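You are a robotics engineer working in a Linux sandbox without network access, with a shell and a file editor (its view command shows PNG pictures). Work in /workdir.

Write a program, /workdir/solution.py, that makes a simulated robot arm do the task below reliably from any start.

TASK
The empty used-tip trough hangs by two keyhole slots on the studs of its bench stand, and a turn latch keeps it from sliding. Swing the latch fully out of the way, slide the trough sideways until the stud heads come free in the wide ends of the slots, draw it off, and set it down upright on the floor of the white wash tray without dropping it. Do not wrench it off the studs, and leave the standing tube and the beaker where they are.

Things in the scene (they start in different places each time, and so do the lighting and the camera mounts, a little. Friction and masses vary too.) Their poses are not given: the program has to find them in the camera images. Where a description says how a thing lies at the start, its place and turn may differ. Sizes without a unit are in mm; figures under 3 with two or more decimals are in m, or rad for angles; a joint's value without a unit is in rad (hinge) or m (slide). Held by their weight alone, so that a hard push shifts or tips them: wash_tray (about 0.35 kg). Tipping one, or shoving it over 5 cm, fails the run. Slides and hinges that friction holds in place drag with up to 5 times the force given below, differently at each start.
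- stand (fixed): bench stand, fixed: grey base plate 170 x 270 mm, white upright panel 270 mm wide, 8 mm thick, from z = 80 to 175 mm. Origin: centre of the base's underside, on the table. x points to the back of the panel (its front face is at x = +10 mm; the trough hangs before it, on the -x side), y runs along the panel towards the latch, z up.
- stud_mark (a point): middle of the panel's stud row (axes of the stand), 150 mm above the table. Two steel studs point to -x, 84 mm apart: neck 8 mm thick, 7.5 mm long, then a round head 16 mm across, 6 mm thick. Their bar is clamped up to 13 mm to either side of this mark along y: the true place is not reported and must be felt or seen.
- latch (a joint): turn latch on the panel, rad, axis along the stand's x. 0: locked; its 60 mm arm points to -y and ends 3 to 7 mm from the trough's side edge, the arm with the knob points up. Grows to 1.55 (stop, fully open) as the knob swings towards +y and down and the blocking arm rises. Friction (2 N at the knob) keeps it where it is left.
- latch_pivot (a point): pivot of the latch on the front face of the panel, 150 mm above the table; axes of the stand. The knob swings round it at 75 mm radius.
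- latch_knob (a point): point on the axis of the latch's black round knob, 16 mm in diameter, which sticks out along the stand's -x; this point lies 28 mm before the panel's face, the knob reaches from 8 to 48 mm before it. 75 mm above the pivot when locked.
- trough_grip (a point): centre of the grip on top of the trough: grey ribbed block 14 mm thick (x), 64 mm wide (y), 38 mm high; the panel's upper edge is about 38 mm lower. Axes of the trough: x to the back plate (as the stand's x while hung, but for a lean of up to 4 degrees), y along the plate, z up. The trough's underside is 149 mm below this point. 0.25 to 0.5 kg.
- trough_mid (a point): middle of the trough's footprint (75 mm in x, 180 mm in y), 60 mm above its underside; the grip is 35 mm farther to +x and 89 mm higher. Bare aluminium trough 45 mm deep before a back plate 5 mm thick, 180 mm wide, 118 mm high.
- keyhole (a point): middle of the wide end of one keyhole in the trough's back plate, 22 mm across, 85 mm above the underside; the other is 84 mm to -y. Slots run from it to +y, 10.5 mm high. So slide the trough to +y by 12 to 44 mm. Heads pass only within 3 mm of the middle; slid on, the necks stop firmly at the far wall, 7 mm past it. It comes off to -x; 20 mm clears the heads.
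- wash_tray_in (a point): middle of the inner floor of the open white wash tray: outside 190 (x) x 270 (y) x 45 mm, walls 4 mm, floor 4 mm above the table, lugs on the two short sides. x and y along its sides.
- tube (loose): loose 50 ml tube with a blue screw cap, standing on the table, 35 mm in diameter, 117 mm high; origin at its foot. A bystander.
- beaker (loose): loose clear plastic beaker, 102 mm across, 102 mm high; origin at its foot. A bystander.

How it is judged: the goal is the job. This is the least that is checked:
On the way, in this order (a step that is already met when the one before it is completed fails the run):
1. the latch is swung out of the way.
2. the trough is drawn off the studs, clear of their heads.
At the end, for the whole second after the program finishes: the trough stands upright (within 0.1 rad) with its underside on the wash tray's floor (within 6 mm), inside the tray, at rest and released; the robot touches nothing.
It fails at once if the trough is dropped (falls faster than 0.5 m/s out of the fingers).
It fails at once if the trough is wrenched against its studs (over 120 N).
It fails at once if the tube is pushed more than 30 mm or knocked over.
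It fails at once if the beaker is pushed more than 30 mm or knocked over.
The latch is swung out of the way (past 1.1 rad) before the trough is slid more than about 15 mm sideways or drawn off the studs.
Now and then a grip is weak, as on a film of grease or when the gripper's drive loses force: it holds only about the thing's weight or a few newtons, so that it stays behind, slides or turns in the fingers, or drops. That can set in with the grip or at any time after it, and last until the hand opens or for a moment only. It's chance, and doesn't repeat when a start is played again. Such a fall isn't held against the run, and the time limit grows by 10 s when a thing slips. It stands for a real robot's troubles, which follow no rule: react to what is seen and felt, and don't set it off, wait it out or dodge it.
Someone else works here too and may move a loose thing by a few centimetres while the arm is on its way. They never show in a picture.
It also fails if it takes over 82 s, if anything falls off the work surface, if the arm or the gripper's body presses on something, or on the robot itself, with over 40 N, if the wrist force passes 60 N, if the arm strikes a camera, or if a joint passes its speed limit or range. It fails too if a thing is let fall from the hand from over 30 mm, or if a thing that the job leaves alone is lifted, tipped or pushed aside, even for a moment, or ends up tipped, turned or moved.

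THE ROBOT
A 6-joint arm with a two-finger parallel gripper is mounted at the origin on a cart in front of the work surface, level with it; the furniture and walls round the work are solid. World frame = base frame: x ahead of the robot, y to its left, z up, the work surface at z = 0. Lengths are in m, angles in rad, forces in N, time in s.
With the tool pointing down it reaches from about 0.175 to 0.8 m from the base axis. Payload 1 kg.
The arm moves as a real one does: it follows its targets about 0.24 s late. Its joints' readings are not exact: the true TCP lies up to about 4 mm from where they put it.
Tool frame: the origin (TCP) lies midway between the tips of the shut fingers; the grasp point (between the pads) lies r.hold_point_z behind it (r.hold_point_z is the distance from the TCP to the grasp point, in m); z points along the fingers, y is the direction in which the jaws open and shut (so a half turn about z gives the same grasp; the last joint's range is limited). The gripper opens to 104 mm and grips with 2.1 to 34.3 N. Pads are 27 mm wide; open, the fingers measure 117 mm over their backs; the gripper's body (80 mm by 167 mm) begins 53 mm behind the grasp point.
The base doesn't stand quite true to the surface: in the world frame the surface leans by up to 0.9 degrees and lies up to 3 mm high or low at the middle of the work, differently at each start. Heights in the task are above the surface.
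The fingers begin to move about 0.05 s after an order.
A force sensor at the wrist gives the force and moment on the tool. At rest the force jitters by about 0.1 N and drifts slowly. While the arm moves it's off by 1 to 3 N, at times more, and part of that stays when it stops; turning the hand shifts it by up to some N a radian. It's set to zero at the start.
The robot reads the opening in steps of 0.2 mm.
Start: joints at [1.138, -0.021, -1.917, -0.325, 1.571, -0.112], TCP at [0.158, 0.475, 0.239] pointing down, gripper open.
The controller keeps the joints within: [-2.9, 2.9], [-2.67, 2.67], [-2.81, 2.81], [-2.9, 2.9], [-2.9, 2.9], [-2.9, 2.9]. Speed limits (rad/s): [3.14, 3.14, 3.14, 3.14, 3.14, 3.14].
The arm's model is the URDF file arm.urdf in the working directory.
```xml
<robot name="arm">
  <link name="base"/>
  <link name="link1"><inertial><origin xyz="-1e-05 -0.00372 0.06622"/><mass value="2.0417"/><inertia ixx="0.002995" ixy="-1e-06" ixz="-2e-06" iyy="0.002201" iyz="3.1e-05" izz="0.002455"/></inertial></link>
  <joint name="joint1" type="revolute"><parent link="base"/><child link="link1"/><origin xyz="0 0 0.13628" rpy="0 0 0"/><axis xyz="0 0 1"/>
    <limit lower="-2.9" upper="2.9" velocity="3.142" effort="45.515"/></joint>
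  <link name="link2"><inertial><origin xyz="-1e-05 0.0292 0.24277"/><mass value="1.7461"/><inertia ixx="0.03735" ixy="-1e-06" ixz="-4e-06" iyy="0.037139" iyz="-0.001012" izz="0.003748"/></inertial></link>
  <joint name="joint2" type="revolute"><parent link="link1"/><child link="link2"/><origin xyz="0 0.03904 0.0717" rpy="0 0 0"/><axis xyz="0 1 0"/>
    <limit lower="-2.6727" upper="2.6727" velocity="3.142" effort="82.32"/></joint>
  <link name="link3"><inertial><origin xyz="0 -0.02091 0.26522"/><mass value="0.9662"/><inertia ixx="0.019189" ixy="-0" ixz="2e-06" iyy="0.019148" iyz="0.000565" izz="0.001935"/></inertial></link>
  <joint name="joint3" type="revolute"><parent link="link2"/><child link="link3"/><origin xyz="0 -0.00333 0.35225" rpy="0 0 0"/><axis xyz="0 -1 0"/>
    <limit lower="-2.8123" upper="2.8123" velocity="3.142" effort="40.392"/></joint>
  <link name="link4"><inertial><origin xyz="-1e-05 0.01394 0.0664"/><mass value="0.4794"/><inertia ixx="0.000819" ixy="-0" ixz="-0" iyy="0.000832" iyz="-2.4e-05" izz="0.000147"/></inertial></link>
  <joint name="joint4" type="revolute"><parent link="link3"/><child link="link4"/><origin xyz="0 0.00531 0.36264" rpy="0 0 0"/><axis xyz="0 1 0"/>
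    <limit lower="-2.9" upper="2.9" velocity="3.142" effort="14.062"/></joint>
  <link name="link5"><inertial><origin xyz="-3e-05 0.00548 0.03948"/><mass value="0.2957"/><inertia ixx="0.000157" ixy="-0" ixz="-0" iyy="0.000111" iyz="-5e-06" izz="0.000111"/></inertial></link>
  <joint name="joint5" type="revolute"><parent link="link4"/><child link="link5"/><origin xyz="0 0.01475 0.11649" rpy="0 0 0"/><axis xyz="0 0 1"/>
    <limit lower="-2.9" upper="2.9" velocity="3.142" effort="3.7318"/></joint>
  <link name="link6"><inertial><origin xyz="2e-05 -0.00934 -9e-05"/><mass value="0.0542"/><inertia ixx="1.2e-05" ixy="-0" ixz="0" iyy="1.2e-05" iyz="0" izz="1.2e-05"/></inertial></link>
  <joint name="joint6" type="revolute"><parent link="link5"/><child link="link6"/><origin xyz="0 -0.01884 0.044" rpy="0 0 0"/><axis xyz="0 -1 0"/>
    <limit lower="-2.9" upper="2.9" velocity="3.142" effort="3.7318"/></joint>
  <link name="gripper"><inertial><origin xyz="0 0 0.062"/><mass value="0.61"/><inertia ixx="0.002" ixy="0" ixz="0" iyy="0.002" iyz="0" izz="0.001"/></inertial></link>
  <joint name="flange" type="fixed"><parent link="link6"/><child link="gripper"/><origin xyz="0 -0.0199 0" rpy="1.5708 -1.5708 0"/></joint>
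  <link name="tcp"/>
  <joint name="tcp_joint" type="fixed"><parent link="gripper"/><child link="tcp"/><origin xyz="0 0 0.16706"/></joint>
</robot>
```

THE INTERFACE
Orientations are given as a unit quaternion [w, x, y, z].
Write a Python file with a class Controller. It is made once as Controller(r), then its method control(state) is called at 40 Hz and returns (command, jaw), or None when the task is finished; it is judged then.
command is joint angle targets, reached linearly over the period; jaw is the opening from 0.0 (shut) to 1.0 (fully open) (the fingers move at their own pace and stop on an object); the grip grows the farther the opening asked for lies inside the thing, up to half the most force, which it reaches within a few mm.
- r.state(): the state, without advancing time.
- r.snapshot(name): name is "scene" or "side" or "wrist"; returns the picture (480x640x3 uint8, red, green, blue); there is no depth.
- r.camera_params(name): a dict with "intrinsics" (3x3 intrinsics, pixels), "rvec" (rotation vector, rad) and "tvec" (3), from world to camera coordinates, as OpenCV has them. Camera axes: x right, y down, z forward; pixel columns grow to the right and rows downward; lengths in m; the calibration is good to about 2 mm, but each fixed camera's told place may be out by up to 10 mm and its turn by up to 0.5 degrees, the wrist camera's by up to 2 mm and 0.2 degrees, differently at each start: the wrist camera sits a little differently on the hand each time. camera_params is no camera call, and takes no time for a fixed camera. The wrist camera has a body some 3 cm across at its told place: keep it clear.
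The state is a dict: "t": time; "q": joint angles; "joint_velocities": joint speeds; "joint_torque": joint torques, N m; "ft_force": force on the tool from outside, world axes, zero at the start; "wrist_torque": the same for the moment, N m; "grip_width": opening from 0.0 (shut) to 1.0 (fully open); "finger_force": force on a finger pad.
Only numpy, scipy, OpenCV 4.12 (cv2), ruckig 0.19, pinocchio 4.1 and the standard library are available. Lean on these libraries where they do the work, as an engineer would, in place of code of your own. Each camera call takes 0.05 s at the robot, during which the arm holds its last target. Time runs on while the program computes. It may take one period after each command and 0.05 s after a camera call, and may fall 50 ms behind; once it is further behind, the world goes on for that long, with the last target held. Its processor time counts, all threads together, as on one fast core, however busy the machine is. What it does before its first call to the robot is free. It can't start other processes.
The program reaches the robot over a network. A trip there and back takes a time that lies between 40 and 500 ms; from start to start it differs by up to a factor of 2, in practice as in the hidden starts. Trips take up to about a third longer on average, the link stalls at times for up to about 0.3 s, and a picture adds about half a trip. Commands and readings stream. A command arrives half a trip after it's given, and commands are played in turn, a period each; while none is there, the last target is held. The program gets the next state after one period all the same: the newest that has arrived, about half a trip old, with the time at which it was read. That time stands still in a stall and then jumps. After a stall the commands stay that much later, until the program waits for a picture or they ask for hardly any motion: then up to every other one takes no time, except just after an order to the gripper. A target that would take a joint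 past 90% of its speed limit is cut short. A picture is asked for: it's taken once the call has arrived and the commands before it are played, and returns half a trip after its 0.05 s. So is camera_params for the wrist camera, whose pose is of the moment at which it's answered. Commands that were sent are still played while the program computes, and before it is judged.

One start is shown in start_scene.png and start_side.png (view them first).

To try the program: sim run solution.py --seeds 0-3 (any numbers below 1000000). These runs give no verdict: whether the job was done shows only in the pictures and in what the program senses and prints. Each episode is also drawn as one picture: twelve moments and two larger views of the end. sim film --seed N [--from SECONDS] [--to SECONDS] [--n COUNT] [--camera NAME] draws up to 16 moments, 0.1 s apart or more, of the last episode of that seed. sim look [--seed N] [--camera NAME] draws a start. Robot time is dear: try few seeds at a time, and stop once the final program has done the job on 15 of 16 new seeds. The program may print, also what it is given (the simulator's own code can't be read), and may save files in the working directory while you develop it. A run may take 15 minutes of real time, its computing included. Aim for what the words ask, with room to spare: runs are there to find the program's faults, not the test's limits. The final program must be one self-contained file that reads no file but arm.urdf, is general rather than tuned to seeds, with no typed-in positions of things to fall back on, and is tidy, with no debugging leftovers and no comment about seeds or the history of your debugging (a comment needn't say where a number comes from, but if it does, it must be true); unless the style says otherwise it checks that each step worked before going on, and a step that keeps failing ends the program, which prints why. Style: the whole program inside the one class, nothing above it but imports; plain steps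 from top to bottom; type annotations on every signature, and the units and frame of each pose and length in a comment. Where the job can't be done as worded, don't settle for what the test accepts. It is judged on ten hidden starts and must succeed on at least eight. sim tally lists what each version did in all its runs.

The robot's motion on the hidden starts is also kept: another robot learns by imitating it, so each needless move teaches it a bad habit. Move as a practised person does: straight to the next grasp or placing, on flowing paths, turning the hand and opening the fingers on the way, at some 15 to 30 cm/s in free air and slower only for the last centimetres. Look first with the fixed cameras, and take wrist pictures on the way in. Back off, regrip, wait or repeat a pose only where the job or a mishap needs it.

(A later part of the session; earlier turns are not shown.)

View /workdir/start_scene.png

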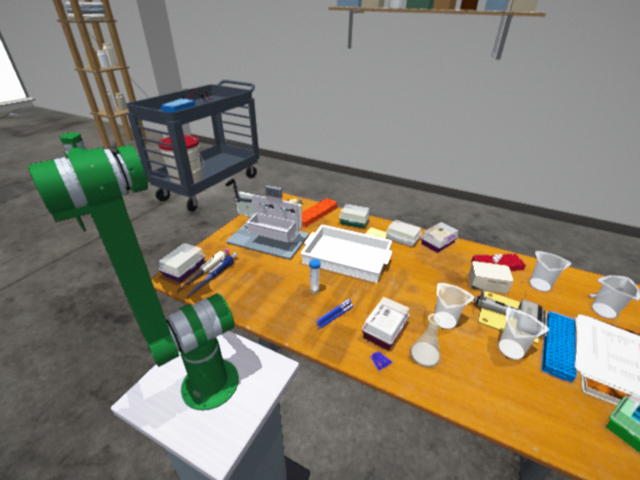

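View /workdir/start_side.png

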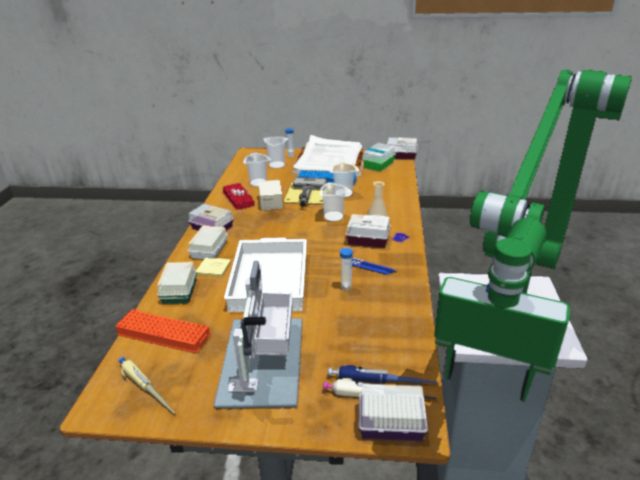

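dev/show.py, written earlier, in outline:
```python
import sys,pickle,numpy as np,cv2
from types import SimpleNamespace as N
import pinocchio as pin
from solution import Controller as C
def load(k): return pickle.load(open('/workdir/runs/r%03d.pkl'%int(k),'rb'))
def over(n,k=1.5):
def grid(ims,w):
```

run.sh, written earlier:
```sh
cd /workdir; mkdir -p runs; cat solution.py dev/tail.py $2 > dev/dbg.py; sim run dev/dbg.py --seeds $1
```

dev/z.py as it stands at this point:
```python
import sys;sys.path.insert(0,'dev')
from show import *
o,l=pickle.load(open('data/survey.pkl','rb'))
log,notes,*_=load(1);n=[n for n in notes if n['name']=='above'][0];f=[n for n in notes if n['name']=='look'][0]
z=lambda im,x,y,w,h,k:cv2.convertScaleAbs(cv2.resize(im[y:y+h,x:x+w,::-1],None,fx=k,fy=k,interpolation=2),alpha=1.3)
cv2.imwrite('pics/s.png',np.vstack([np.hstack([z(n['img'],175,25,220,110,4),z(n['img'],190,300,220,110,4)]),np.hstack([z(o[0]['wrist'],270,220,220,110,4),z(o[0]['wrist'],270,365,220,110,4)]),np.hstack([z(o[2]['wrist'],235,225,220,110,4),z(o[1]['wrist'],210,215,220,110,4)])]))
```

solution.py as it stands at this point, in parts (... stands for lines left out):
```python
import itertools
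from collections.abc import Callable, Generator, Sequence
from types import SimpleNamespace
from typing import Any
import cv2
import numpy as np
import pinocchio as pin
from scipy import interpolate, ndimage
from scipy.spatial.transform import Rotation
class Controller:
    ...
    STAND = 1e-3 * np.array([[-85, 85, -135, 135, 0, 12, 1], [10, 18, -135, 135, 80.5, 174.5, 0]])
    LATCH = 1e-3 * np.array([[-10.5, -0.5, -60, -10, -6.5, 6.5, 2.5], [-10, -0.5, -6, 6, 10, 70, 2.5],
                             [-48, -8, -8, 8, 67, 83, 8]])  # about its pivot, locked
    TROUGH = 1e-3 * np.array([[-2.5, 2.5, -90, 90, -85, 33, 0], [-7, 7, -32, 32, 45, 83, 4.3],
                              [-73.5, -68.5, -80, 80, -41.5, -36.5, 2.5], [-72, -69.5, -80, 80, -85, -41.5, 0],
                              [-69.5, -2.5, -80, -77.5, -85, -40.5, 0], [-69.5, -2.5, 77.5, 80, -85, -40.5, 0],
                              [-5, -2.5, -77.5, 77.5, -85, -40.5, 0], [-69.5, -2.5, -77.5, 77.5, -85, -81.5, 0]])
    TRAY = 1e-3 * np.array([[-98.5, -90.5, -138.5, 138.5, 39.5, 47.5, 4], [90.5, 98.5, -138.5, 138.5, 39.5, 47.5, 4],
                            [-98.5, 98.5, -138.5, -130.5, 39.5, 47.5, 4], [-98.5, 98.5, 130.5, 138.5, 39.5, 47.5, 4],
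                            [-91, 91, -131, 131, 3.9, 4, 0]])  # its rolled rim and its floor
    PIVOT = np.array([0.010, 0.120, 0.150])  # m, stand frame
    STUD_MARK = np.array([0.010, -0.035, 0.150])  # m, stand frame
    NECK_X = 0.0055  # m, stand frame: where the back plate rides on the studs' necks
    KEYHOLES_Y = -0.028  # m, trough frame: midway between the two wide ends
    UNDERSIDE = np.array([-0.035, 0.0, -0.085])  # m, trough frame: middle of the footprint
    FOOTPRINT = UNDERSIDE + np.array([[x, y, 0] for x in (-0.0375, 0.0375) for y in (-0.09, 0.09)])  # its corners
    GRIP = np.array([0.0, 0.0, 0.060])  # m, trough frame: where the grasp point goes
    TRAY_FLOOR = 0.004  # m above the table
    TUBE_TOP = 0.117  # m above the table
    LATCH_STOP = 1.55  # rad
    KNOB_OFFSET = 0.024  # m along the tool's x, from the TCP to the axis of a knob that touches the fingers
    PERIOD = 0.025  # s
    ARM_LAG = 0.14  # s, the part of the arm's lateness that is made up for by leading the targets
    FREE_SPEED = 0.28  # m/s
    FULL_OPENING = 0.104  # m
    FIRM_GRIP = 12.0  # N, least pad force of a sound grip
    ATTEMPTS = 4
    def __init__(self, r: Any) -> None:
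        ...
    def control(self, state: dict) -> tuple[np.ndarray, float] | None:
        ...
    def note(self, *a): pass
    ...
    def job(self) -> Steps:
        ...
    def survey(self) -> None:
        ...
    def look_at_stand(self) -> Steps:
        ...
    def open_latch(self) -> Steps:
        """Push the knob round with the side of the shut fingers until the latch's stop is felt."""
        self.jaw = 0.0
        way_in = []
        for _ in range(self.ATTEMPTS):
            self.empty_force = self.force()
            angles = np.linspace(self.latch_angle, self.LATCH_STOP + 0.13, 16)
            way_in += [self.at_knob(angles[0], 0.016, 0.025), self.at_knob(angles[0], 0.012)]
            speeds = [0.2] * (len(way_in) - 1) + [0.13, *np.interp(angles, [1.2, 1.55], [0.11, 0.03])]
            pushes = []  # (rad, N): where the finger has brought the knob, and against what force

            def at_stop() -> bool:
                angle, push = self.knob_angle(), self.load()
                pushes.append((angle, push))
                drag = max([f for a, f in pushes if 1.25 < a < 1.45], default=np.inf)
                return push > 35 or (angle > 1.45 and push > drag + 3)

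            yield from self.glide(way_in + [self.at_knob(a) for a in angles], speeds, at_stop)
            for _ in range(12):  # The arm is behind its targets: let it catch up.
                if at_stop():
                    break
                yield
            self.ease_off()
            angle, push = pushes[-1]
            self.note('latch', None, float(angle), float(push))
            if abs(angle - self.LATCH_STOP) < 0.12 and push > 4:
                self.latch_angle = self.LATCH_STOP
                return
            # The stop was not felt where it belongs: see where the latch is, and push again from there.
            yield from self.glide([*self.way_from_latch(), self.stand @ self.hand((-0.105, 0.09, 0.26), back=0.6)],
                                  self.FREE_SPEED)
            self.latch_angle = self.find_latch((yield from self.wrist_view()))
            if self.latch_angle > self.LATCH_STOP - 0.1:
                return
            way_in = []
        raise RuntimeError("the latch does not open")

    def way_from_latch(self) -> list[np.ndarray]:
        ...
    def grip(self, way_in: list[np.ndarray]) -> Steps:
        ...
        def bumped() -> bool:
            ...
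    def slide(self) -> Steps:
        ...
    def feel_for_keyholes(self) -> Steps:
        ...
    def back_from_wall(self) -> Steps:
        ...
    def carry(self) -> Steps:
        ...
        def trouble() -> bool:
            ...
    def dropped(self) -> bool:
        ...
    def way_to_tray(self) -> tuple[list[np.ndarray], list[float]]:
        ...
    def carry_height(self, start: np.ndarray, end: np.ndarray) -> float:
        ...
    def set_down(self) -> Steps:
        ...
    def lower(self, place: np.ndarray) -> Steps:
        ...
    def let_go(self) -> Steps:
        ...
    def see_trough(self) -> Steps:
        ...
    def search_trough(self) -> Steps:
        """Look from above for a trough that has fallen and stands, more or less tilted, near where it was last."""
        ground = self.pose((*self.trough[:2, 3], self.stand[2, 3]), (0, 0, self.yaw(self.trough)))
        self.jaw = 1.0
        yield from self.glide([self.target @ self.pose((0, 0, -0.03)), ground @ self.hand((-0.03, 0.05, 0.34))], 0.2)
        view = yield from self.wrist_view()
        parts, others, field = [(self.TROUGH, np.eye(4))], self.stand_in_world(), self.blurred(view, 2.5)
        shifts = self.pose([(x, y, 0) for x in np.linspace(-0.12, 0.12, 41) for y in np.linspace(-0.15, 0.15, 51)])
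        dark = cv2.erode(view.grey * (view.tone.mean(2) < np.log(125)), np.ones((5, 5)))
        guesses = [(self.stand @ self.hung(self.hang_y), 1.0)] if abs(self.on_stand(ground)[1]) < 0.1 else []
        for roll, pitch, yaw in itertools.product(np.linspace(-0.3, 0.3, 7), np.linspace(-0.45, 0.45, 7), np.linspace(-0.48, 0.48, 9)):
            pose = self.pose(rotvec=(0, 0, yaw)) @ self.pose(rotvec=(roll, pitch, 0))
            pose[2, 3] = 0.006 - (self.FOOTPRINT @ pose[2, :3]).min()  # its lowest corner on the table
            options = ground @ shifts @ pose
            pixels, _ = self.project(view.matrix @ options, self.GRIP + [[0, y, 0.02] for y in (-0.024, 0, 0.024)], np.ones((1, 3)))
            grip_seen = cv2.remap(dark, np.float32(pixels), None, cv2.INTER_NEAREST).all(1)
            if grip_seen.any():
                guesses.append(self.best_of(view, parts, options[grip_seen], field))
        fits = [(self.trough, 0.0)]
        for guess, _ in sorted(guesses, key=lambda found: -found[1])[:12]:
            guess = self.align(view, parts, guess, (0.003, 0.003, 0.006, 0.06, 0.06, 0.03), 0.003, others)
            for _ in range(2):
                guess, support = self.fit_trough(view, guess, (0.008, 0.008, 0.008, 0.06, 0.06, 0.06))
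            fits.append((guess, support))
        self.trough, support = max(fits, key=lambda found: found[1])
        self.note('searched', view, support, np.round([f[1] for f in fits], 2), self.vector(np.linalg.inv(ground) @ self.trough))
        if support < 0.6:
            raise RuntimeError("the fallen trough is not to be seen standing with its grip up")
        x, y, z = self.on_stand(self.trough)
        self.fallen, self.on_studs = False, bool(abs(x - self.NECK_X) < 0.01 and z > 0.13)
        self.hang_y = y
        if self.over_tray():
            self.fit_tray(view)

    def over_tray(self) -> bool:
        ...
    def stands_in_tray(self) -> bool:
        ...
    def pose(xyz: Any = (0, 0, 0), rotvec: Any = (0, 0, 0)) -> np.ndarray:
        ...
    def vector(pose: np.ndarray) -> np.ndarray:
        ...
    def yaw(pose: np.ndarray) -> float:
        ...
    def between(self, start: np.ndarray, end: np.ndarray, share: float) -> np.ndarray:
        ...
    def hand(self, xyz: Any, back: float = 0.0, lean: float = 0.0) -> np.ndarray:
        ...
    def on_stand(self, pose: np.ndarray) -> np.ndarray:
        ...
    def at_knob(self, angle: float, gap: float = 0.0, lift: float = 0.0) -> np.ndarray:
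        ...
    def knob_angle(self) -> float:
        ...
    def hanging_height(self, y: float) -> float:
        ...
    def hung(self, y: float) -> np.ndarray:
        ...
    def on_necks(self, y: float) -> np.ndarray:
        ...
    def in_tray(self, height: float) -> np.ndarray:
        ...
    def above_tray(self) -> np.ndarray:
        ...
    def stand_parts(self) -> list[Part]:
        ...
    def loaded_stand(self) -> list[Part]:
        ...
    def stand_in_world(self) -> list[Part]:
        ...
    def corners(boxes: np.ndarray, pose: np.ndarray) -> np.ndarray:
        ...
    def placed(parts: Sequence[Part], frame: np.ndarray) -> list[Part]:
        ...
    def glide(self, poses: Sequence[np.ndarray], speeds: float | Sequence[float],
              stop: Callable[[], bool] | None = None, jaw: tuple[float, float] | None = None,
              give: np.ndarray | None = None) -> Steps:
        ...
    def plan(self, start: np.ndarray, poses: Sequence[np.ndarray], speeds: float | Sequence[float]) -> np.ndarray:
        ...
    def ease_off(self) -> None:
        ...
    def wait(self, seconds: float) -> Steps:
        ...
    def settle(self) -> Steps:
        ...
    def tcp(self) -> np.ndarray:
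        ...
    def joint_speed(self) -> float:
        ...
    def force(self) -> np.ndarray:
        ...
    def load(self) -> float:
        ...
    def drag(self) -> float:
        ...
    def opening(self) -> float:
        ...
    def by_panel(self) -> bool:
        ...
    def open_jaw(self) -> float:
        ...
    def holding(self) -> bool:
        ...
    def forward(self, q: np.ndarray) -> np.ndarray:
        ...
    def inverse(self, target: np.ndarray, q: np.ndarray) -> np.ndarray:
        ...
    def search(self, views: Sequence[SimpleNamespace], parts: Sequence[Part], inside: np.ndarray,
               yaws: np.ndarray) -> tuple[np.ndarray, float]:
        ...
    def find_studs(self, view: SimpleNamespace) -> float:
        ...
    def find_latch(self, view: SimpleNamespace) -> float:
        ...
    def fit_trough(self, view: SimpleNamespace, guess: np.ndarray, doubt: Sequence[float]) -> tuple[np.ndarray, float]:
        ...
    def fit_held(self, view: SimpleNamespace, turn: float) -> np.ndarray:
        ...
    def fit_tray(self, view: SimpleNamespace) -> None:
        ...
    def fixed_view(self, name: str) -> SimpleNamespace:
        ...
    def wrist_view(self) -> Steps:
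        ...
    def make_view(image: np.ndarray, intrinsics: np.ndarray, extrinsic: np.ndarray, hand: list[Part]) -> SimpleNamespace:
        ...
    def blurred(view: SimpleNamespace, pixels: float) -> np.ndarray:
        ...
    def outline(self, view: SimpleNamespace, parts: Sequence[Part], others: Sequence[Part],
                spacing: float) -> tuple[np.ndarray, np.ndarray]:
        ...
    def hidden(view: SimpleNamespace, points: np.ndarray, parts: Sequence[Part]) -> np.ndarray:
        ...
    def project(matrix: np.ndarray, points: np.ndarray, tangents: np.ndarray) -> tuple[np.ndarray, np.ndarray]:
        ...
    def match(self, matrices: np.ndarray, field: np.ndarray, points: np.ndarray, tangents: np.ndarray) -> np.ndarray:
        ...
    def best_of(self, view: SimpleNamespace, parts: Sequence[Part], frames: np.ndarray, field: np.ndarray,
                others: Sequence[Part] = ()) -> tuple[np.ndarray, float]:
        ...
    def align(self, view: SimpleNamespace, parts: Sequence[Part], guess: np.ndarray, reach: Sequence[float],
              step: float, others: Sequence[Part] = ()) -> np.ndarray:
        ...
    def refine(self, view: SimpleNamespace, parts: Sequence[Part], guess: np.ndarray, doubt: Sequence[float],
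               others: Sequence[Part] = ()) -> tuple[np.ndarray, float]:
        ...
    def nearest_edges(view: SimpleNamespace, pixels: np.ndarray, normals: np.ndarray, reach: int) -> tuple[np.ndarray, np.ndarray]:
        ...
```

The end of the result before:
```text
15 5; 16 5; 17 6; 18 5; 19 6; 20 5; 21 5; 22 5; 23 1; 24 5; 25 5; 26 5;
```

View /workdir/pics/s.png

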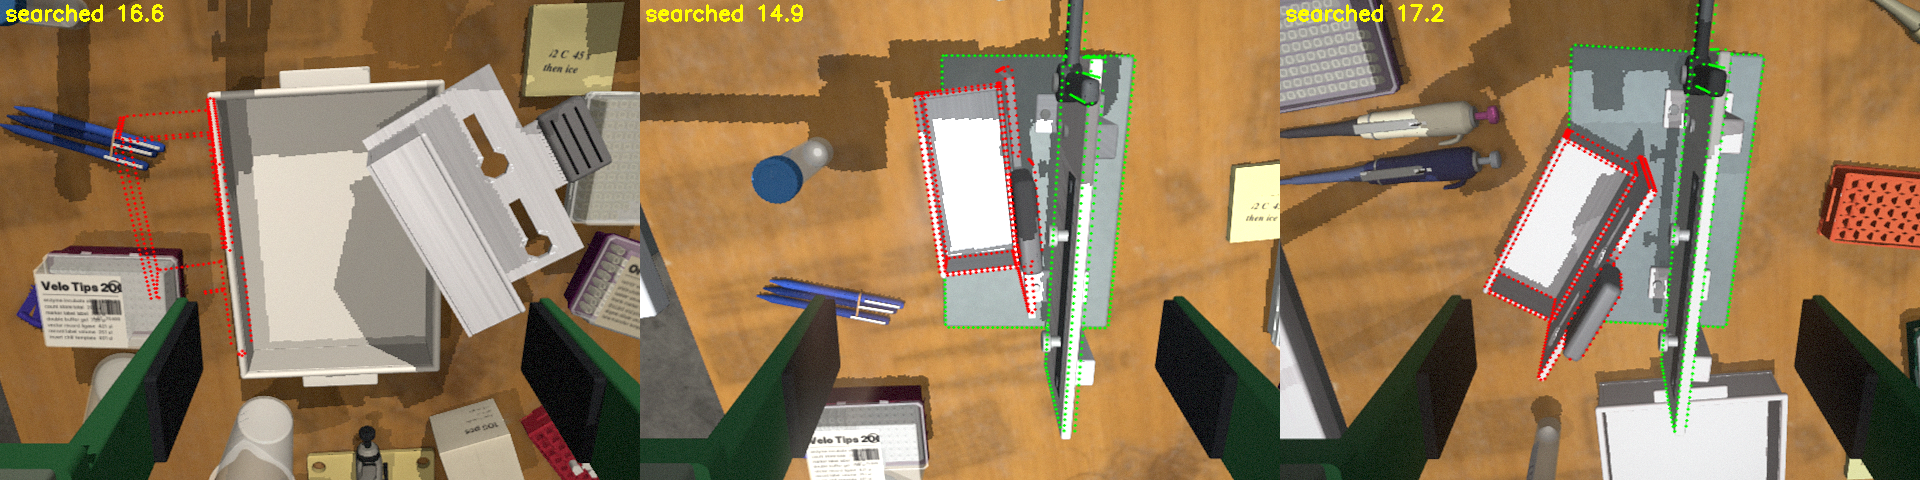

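```bash
cd /workdir; python3 - <<'E'
exec(open('dev/ed.py').read())
rep("self.LATCH_STOP + 0.13, 16)","self.LATCH_STOP + 0.18, 16)")
rep("if abs(angle - self.LATCH_STOP) < 0.12 and push > 4:","if -0.12 < angle - self.LATCH_STOP < 0.17 and push > 4:")
rep("if support < 0.6:","if support < 0.65:")
save()
E
bash dev/run.sh 24-33 > dev/out.txt; grep -vE "drawn|gripped|above|printed|saved" dev/out.txt | cut -c1-170 | awk '/^seed/{printf "\n"} /held|survey|studscore/{printf "%s %s %s|",$2,$3,$4; next} {print}'; python3 - <<'E'
import sys;sys.path.insert(0,'dev')
from show import *
im=np.full((900,1500,3),255,np.uint8)
for r,k in enumerate((32,35,38)):
    log,notes,*_=load(k);t,i=np.unique([s['t'] for s,_,_ in log],return_index=True);P=np.array([c.forward(log[j][0]['q'])[:3,3] for j in i])
    v=np.linalg.norm(P[3:]-P[:-3],axis=1)/(t[3:]-t[:-3]);F=[np.linalg.norm(log[j][0]['ft_force']) for j in i]
    for y in(0,.1,.2,.3):cv2.line(im,(0,int(r*300+290-y*800)),(1500,int(r*300+290-y*800)),(200,200,200))
    cv2.polylines(im,[np.int32(np.c_[t[2:-1]*65,r*300+290-v*800])],False,(255,0,0),2);cv2.polylines(im,[np.int32(np.c_[t*65,r*300+290-np.array(F)*8])],False,(0,0,255))
for s in range(23):cv2.putText(im,str(s),(s*65,12),0,.4,(0,0,0))
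cv2.imwrite('pics/s.png',im)
E
```

View /workdir/pics/s.png

```text

seed 24: ran (21.28 s, 0.88 s of it while the program computed)
  peaks (forces smoothed over 0.04 s; joint_speed as a share of its limit): {'wrist_N': 11.04, 'joint_speed': 0.41}; upsets: ['wash_tray was moved 35 mm at 6.7 s']
survey 0.4963 0.651|studscore 0.2185 0.2123|    4.12 look 0.645 0.5738 -0.0354 -0.0002
    8.28 latch 1.576 11.7138
held 0.6855 |held 0.8446 |    11.14 tied 0.7254 [ 0.0045 -0.0043 -0.0029] [-0.0011  0.0006  0.0002  0.     -0.0001 -0.0042]
held 0.8608 |    12.55 slid [-0.0002  0.0001 -0.0001  0.0049  0.0035 -0.0004] [0.0055 0.0012 0.1496] -0.0002 [ 0.3141  0.1671 -3.512 ]
held 0.9293 |    16.57 tray 0.8645 [-0.0315 -0.0093  0.0085  0.0064 -0.0014 -0.0187]
    18.38 down -0.0024
    19.83 tray 0.9232 [-0.     -0.0008 -0.0001  0.0069 -0.0023 -0.0027]
    19.83 found 0.8988 False [ 0.0026  0.0048 -0.0029  0.0068  0.      0.0085]
    The trough stands in the wash tray.

seed 25: ran (19.81 s, 1.0 s of it while the program computed)
  peaks (forces smoothed over 0.04 s; joint_speed as a share of its limit): {'wrist_N': 24.27, 'joint_speed': 0.4}
survey 0.3972 0.5403|studscore 0.5491 0.1661|    3.73 look 0.7893 0.6646 -0.0345 -0.002
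    7.42 latch 1.5568 16.3891
held 0.8654 |    10.46 tied 0.7511 [ 0.0048 -0.0002  0.0025] [-0.0024 -0.0006 -0.0004 -0.      0.0002 -0.0014]
held 0.8289 |    11.88 slid [ 0.0001 -0.      0.0004  0.0005 -0.0019  0.0004] [ 0.0054 -0.0029  0.1496] -0.002 [ 0.0609 -0.0774 -3.4363]
held 0.8738 |    15.17 tray 0.8443 [ 0.0114  0.0016  0.0048 -0.0027  0.0046 -0.0111]
    16.93 down -0.0022
    18.38 tray 0.8899 [-0.0001  0.0005  0.0006  0.0022  0.0046 -0.0002]
    18.38 found 0.8979 False [ 0.0009 -0.0014 -0.0023  0.0031  0.0039 -0.0023]
    The trough stands in the wash tray.

seed 26: ran (19.45 s, 0.86 s of it while the program computed)
  peaks (forces smoothed over 0.04 s; joint_speed as a share of its limit): {'wrist_N': 17.91, 'joint_speed': 0.41}
survey 0.4689 0.5733|studscore 0.6425 0.2415|    3.12 look 0.8331 0.7481 -0.0354 -0.0082
    7.02 latch 1.5758 10.0382
held 0.8967 |    9.89 tied 0.7276 [ 0.0058 -0.0004  0.0014] [-0.0022  0.0001  0.0007  0.      0.     -0.0008]
held 0.9124 |    11.22 slid [ 0.0001  0.      0.0002  0.0003 -0.002   0.0005] [ 0.0048 -0.0076  0.1492] -0.0082 [ 0.0067  0.5258 -4.8156]
held 0.9334 |    14.86 tray 0.8755 [ 0.0058 -0.0086  0.0036 -0.0014 -0.0005 -0.0006]
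    16.60 down -0.0022
    18.03 tray 0.9299 [ 0.0001  0.0004  0.0005 -0.0015  0.0017  0.0002]
    18.03 found 0.9147 False [ 0.0008 -0.0008 -0.0018  0.0022  0.0014  0.0006]
    The trough stands in the wash tray.

seed 27: ran (33.98 s, 1.14 s of it while the program computed)
  peaks (forces smoothed over 0.04 s; joint_speed as a share of its limit): {'wrist_N': 42.7, 'joint_speed': 0.4}; upsets: ['wash_tray was moved 32 mm at 28.8 s']
survey 0.4317 0.652|studscore 0.568 0.3258|    4.91 look 0.7998 0.6428 -0.0342 -0.0127
    8.49 latch 1.5174 6.6175
held 0.7603 |    11.47 tied 0.8501 [ 0.006  -0.0043  0.0003] [-0.0047  0.0006  0.0007  0.     -0.0002  0.0024]
held 0.8466 |    12.78 slid [ 0.0012  0.0003  0.0003  0.0044 -0.0195 -0.0022] [ 0.0052 -0.0117  0.149 ] -0.0127 [-0.1421  0.2506 -3.2611]
    13.42 carry stopped True
    The trough catches on the stud heads.
held 0.8484 |    14.52 wall -0.0182
    15.93 carry stopped True
    The trough catches on the stud heads.
    18.29 found 0.6441 True [ 0.0046 -0.0232  0.1451 -0.0002 -0.0337  0.0002]
held 0.7777 |    20.15 tied 0.8787 [0.0056 0.0008 0.0016] [ 0.0002  0.      0.0006  0.      0.0001 -0.0001]
held 0.8311 |    21.10 slid [ 0.0002  0.      0.001   0.0041 -0.0036  0.0003] [ 0.0045 -0.0183  0.1489] -0.0182 [ 0.1486 -0.283  -3.4737]
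    21.60 carry stopped True
    The trough catches on the stud heads.
held 0.8347 |    23.81 wall -0.013
held 0.9161 |    29.22 tray 0.885 [-0.0225  0.0104  0.0077  0.0093 -0.0032  0.0134]
    30.98 down -0.0015
    32.51 tray 0.9198 [ 0.0002  0.0003  0.0007  0.0034 -0.003  -0.0013]
    32.51 found 0.8845 False [ 0.0024  0.0014 -0.0042 -0.0061  0.0013  0.005 ]
    The trough stands in the wash tray.

seed 28: ran (22.47 s, 0.85 s of it while the program computed)
  peaks (forces smoothed over 0.04 s; joint_speed as a share of its limit): {'wrist_N': 17.6, 'joint_speed': 0.43}
survey 0.4825 0.583|studscore 0.6119 0.2902|    3.31 look 0.8305 0.6415 -0.0371 -0.0137
    7.11 latch 1.5045 12.0692
held 0.8285 |    9.99 tied 0.8757 [ 0.0053 -0.0006  0.0019] [-0.0029  0.     -0.0001  0.      0.0001  0.0009]
held 0.8206 |    11.22 slid [ 0.0001 -0.0005 -0.001   0.0031 -0.0034  0.0001] [ 0.0047 -0.0127  0.1493] -0.0137 [-0.145   0.1518 -3.9539]
    11.67 carry stopped True
    The trough catches on the stud heads.
held 0.8626 |    13.44 wall -0.0122
held 0.8878 |    17.96 tray 0.9064 [ 0.0067 -0.0052  0.0065  0.0035 -0.0044  0.0378]
    19.67 down -0.0015
    21.07 tray 0.9199 [-0.0007 -0.0014  0.0008  0.0008 -0.0037 -0.001 ]
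    21.07 found 0.8453 False [ 0.0039  0.0011 -0.0035 -0.0059 -0.0006  0.0018]
    The trough stands in the wash tray.

seed 29: ran (20.51 s, 0.88 s of it while the program computed)
  peaks (forces smoothed over 0.04 s; joint_speed as a share of its limit): {'wrist_N': 19.34, 'joint_speed': 0.42}
survey 0.4126 0.5141|studscore 0.7137 0.2517|    3.40 look 0.8352 0.718 -0.0345 -0.002
    7.07 latch 1.555 8.5753
held 0.8226 |    10.16 tied 0.8338 [ 0.0057 -0.0005  0.0007] [-0.0022 -0.      0.0006  0.     -0.0001  0.0023]
held 0.857 |    11.81 slid [ 0.      0.      0.0008 -0.0004 -0.002   0.0009] [ 0.0056 -0.0025  0.1499] -0.002 [ 0.0547  0.3516 -3.2794]
held 0.8739 |    15.76 tray 0.9093 [ 0.0009 -0.0091  0.01   -0.0068  0.0001 -0.0325]
    17.54 down -0.0017
    19.05 tray 0.8878 [-0.     -0.0006  0.0006 -0.0034 -0.0015  0.0005]
    19.05 found 0.9044 False [ 0.0021 -0.0012 -0.0021 -0.0027  0.0003 -0.0013]
    The trough stands in the wash tray.

seed 30: ran (19.16 s, 0.82 s of it while the program computed)
  peaks (forces smoothed over 0.04 s; joint_speed as a share of its limit): {'wrist_N': 17.71, 'joint_speed': 0.43}
survey 0.5298 0.5683|studscore 0.6743 0.3012|    3.13 look 0.8092 0.7266 -0.0371 -0.0132
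    7.02 latch 1.543 12.2724
held 0.8723 |    9.91 tied 0.3698 [0.006  0.0002 0.0009] [-0.002  -0.0006  0.0002 -0.     -0.      0.0005]
held 0.8741 |    11.00 slid [ 0.0001 -0.      0.0004  0.0001 -0.0024 -0.0002] [ 0.0046 -0.0127  0.1492] -0.0132 [ 0.1999 -0.1209 -3.1468]
held 0.9324 |    14.83 tray 0.8087 [-0.0124  0.0013 -0.004  -0.0022 -0.0058 -0.0055]
    16.31 down 0.0077
    17.73 tray 0.9204 [ 0.0036 -0.0004  0.0102 -0.0002 -0.0022 -0.0001]
    17.73 found 0.8938 False [-0.0035 -0.0006 -0.0019  0.0035 -0.001  -0.0004]
    The trough stands in the wash tray.

seed 31: ran (20.88 s, 0.71 s of it while the program computed)
  peaks (forces smoothed over 0.04 s; joint_speed as a share of its limit): {'wrist_N': 12.76, 'joint_speed': 0.41}; upsets: ['wash_tray was moved 18 mm at 7.9 s']
survey 0.466 0.6316|studscore 0.5477 0.1582|    4.20 look 0.8016 0.6358 -0.0365 -0.0065
    8.38 latch 1.5583 9.5441
held 0.8175 |    11.41 tied 0.5948 [ 0.0034 -0.0013  0.0003] [-0.     -0.      0.0002  0.      0.     -0.0032]
held 0.8389 |    12.81 slid [ 0.0007 -0.     -0.0001  0.003  -0.0125 -0.0006] [ 0.0056 -0.0052  0.1495] -0.0065 [-0.0425 -0.0634 -3.677 ]
held 0.9144 |    16.42 tray 0.8786 [ 0.0055  0.0235  0.0072  0.0046 -0.0048  0.0035]
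    18.06 down -0.0013
    19.48 tray 0.9087 [-0.0001 -0.002   0.0005  0.0036 -0.0054 -0.0008]
    19.48 found 0.8754 False [ 0.0028  0.0038 -0.0023  0.0029 -0.0041  0.0033]
    The trough stands in the wash tray.

seed 32: ran (22.42 s, 0.95 s of it while the program computed)
  peaks (forces smoothed over 0.04 s; joint_speed as a share of its limit): {'wrist_N': 20.92, 'joint_speed': 0.41}
survey 0.4664 0.6134|studscore 0.74 0.2835|    4.47 look 0.8131 0.7094 -0.0342 -0.0147
    8.47 latch 1.5468 16.8121
held 0.8807 |    11.51 tied 0.9363 [ 0.0062 -0.0003 -0.0002] [-0.0029  0.0003  0.0014  0.     -0.0003  0.0027]
held 0.8937 |    12.87 slid [-0.     -0.0003  0.0008  0.0053 -0.004  -0.0018] [ 0.0051 -0.014   0.1492] -0.0147 [-0.3685  0.7815 -3.5816]
held 0.9032 |    17.53 tray 0.9451 [ 0.0051 -0.0011  0.0072  0.0021 -0.0029 -0.0515]
    19.28 down -0.0019
    20.95 tray 0.9457 [ 0.0001  0.0015  0.0006  0.0009 -0.0016  0.0012]
    20.95 found 0.8743 False [ 0.0023 -0.0004 -0.0037 -0.0033  0.0017  0.0036]
    The trough stands in the wash tray.

seed 33: ran (20.87 s, 0.79 s of it while the program computed)
  peaks (forces smoothed over 0.04 s; joint_speed as a share of its limit): {'wrist_N': 21.47, 'joint_speed': 0.4}; upsets: ['wash_tray was moved 18 mm at 17.0 s']
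survey 0.4646 0.5528|studscore 0.6985 0.308|    4.34 look 0.6703 0.7904 -0.0357 -0.015
    8.34 latch 1.5621 15.2411
held 0.8743 |    11.28 tied 0.7896 [ 0.0063 -0.0009  0.0003] [-0.0022 -0.0001  0.     -0.     -0.0002 -0.0039]
held 0.8731 |    12.38 slid [-0.0005  0.0001 -0.0003 -0.0008  0.0092  0.    ] [ 0.0051 -0.0138  0.1491] -0.015 [ 0.2652 -0.0527 -2.468 ]
held 0.9443 |    16.10 tray 0.9488 [0.0038 0.0045 0.0011 0.0014 0.0027 0.0119]
    17.91 down -0.0021
    19.42 tray 0.9435 [0.0182 0.0027 0.0002 0.0003 0.0049 0.0002]
    19.42 found 0.9064 False [-0.0171 -0.0022 -0.0025  0.0025  0.0068  0.0015]
    The trough stands in the wash tray.
10 run
```

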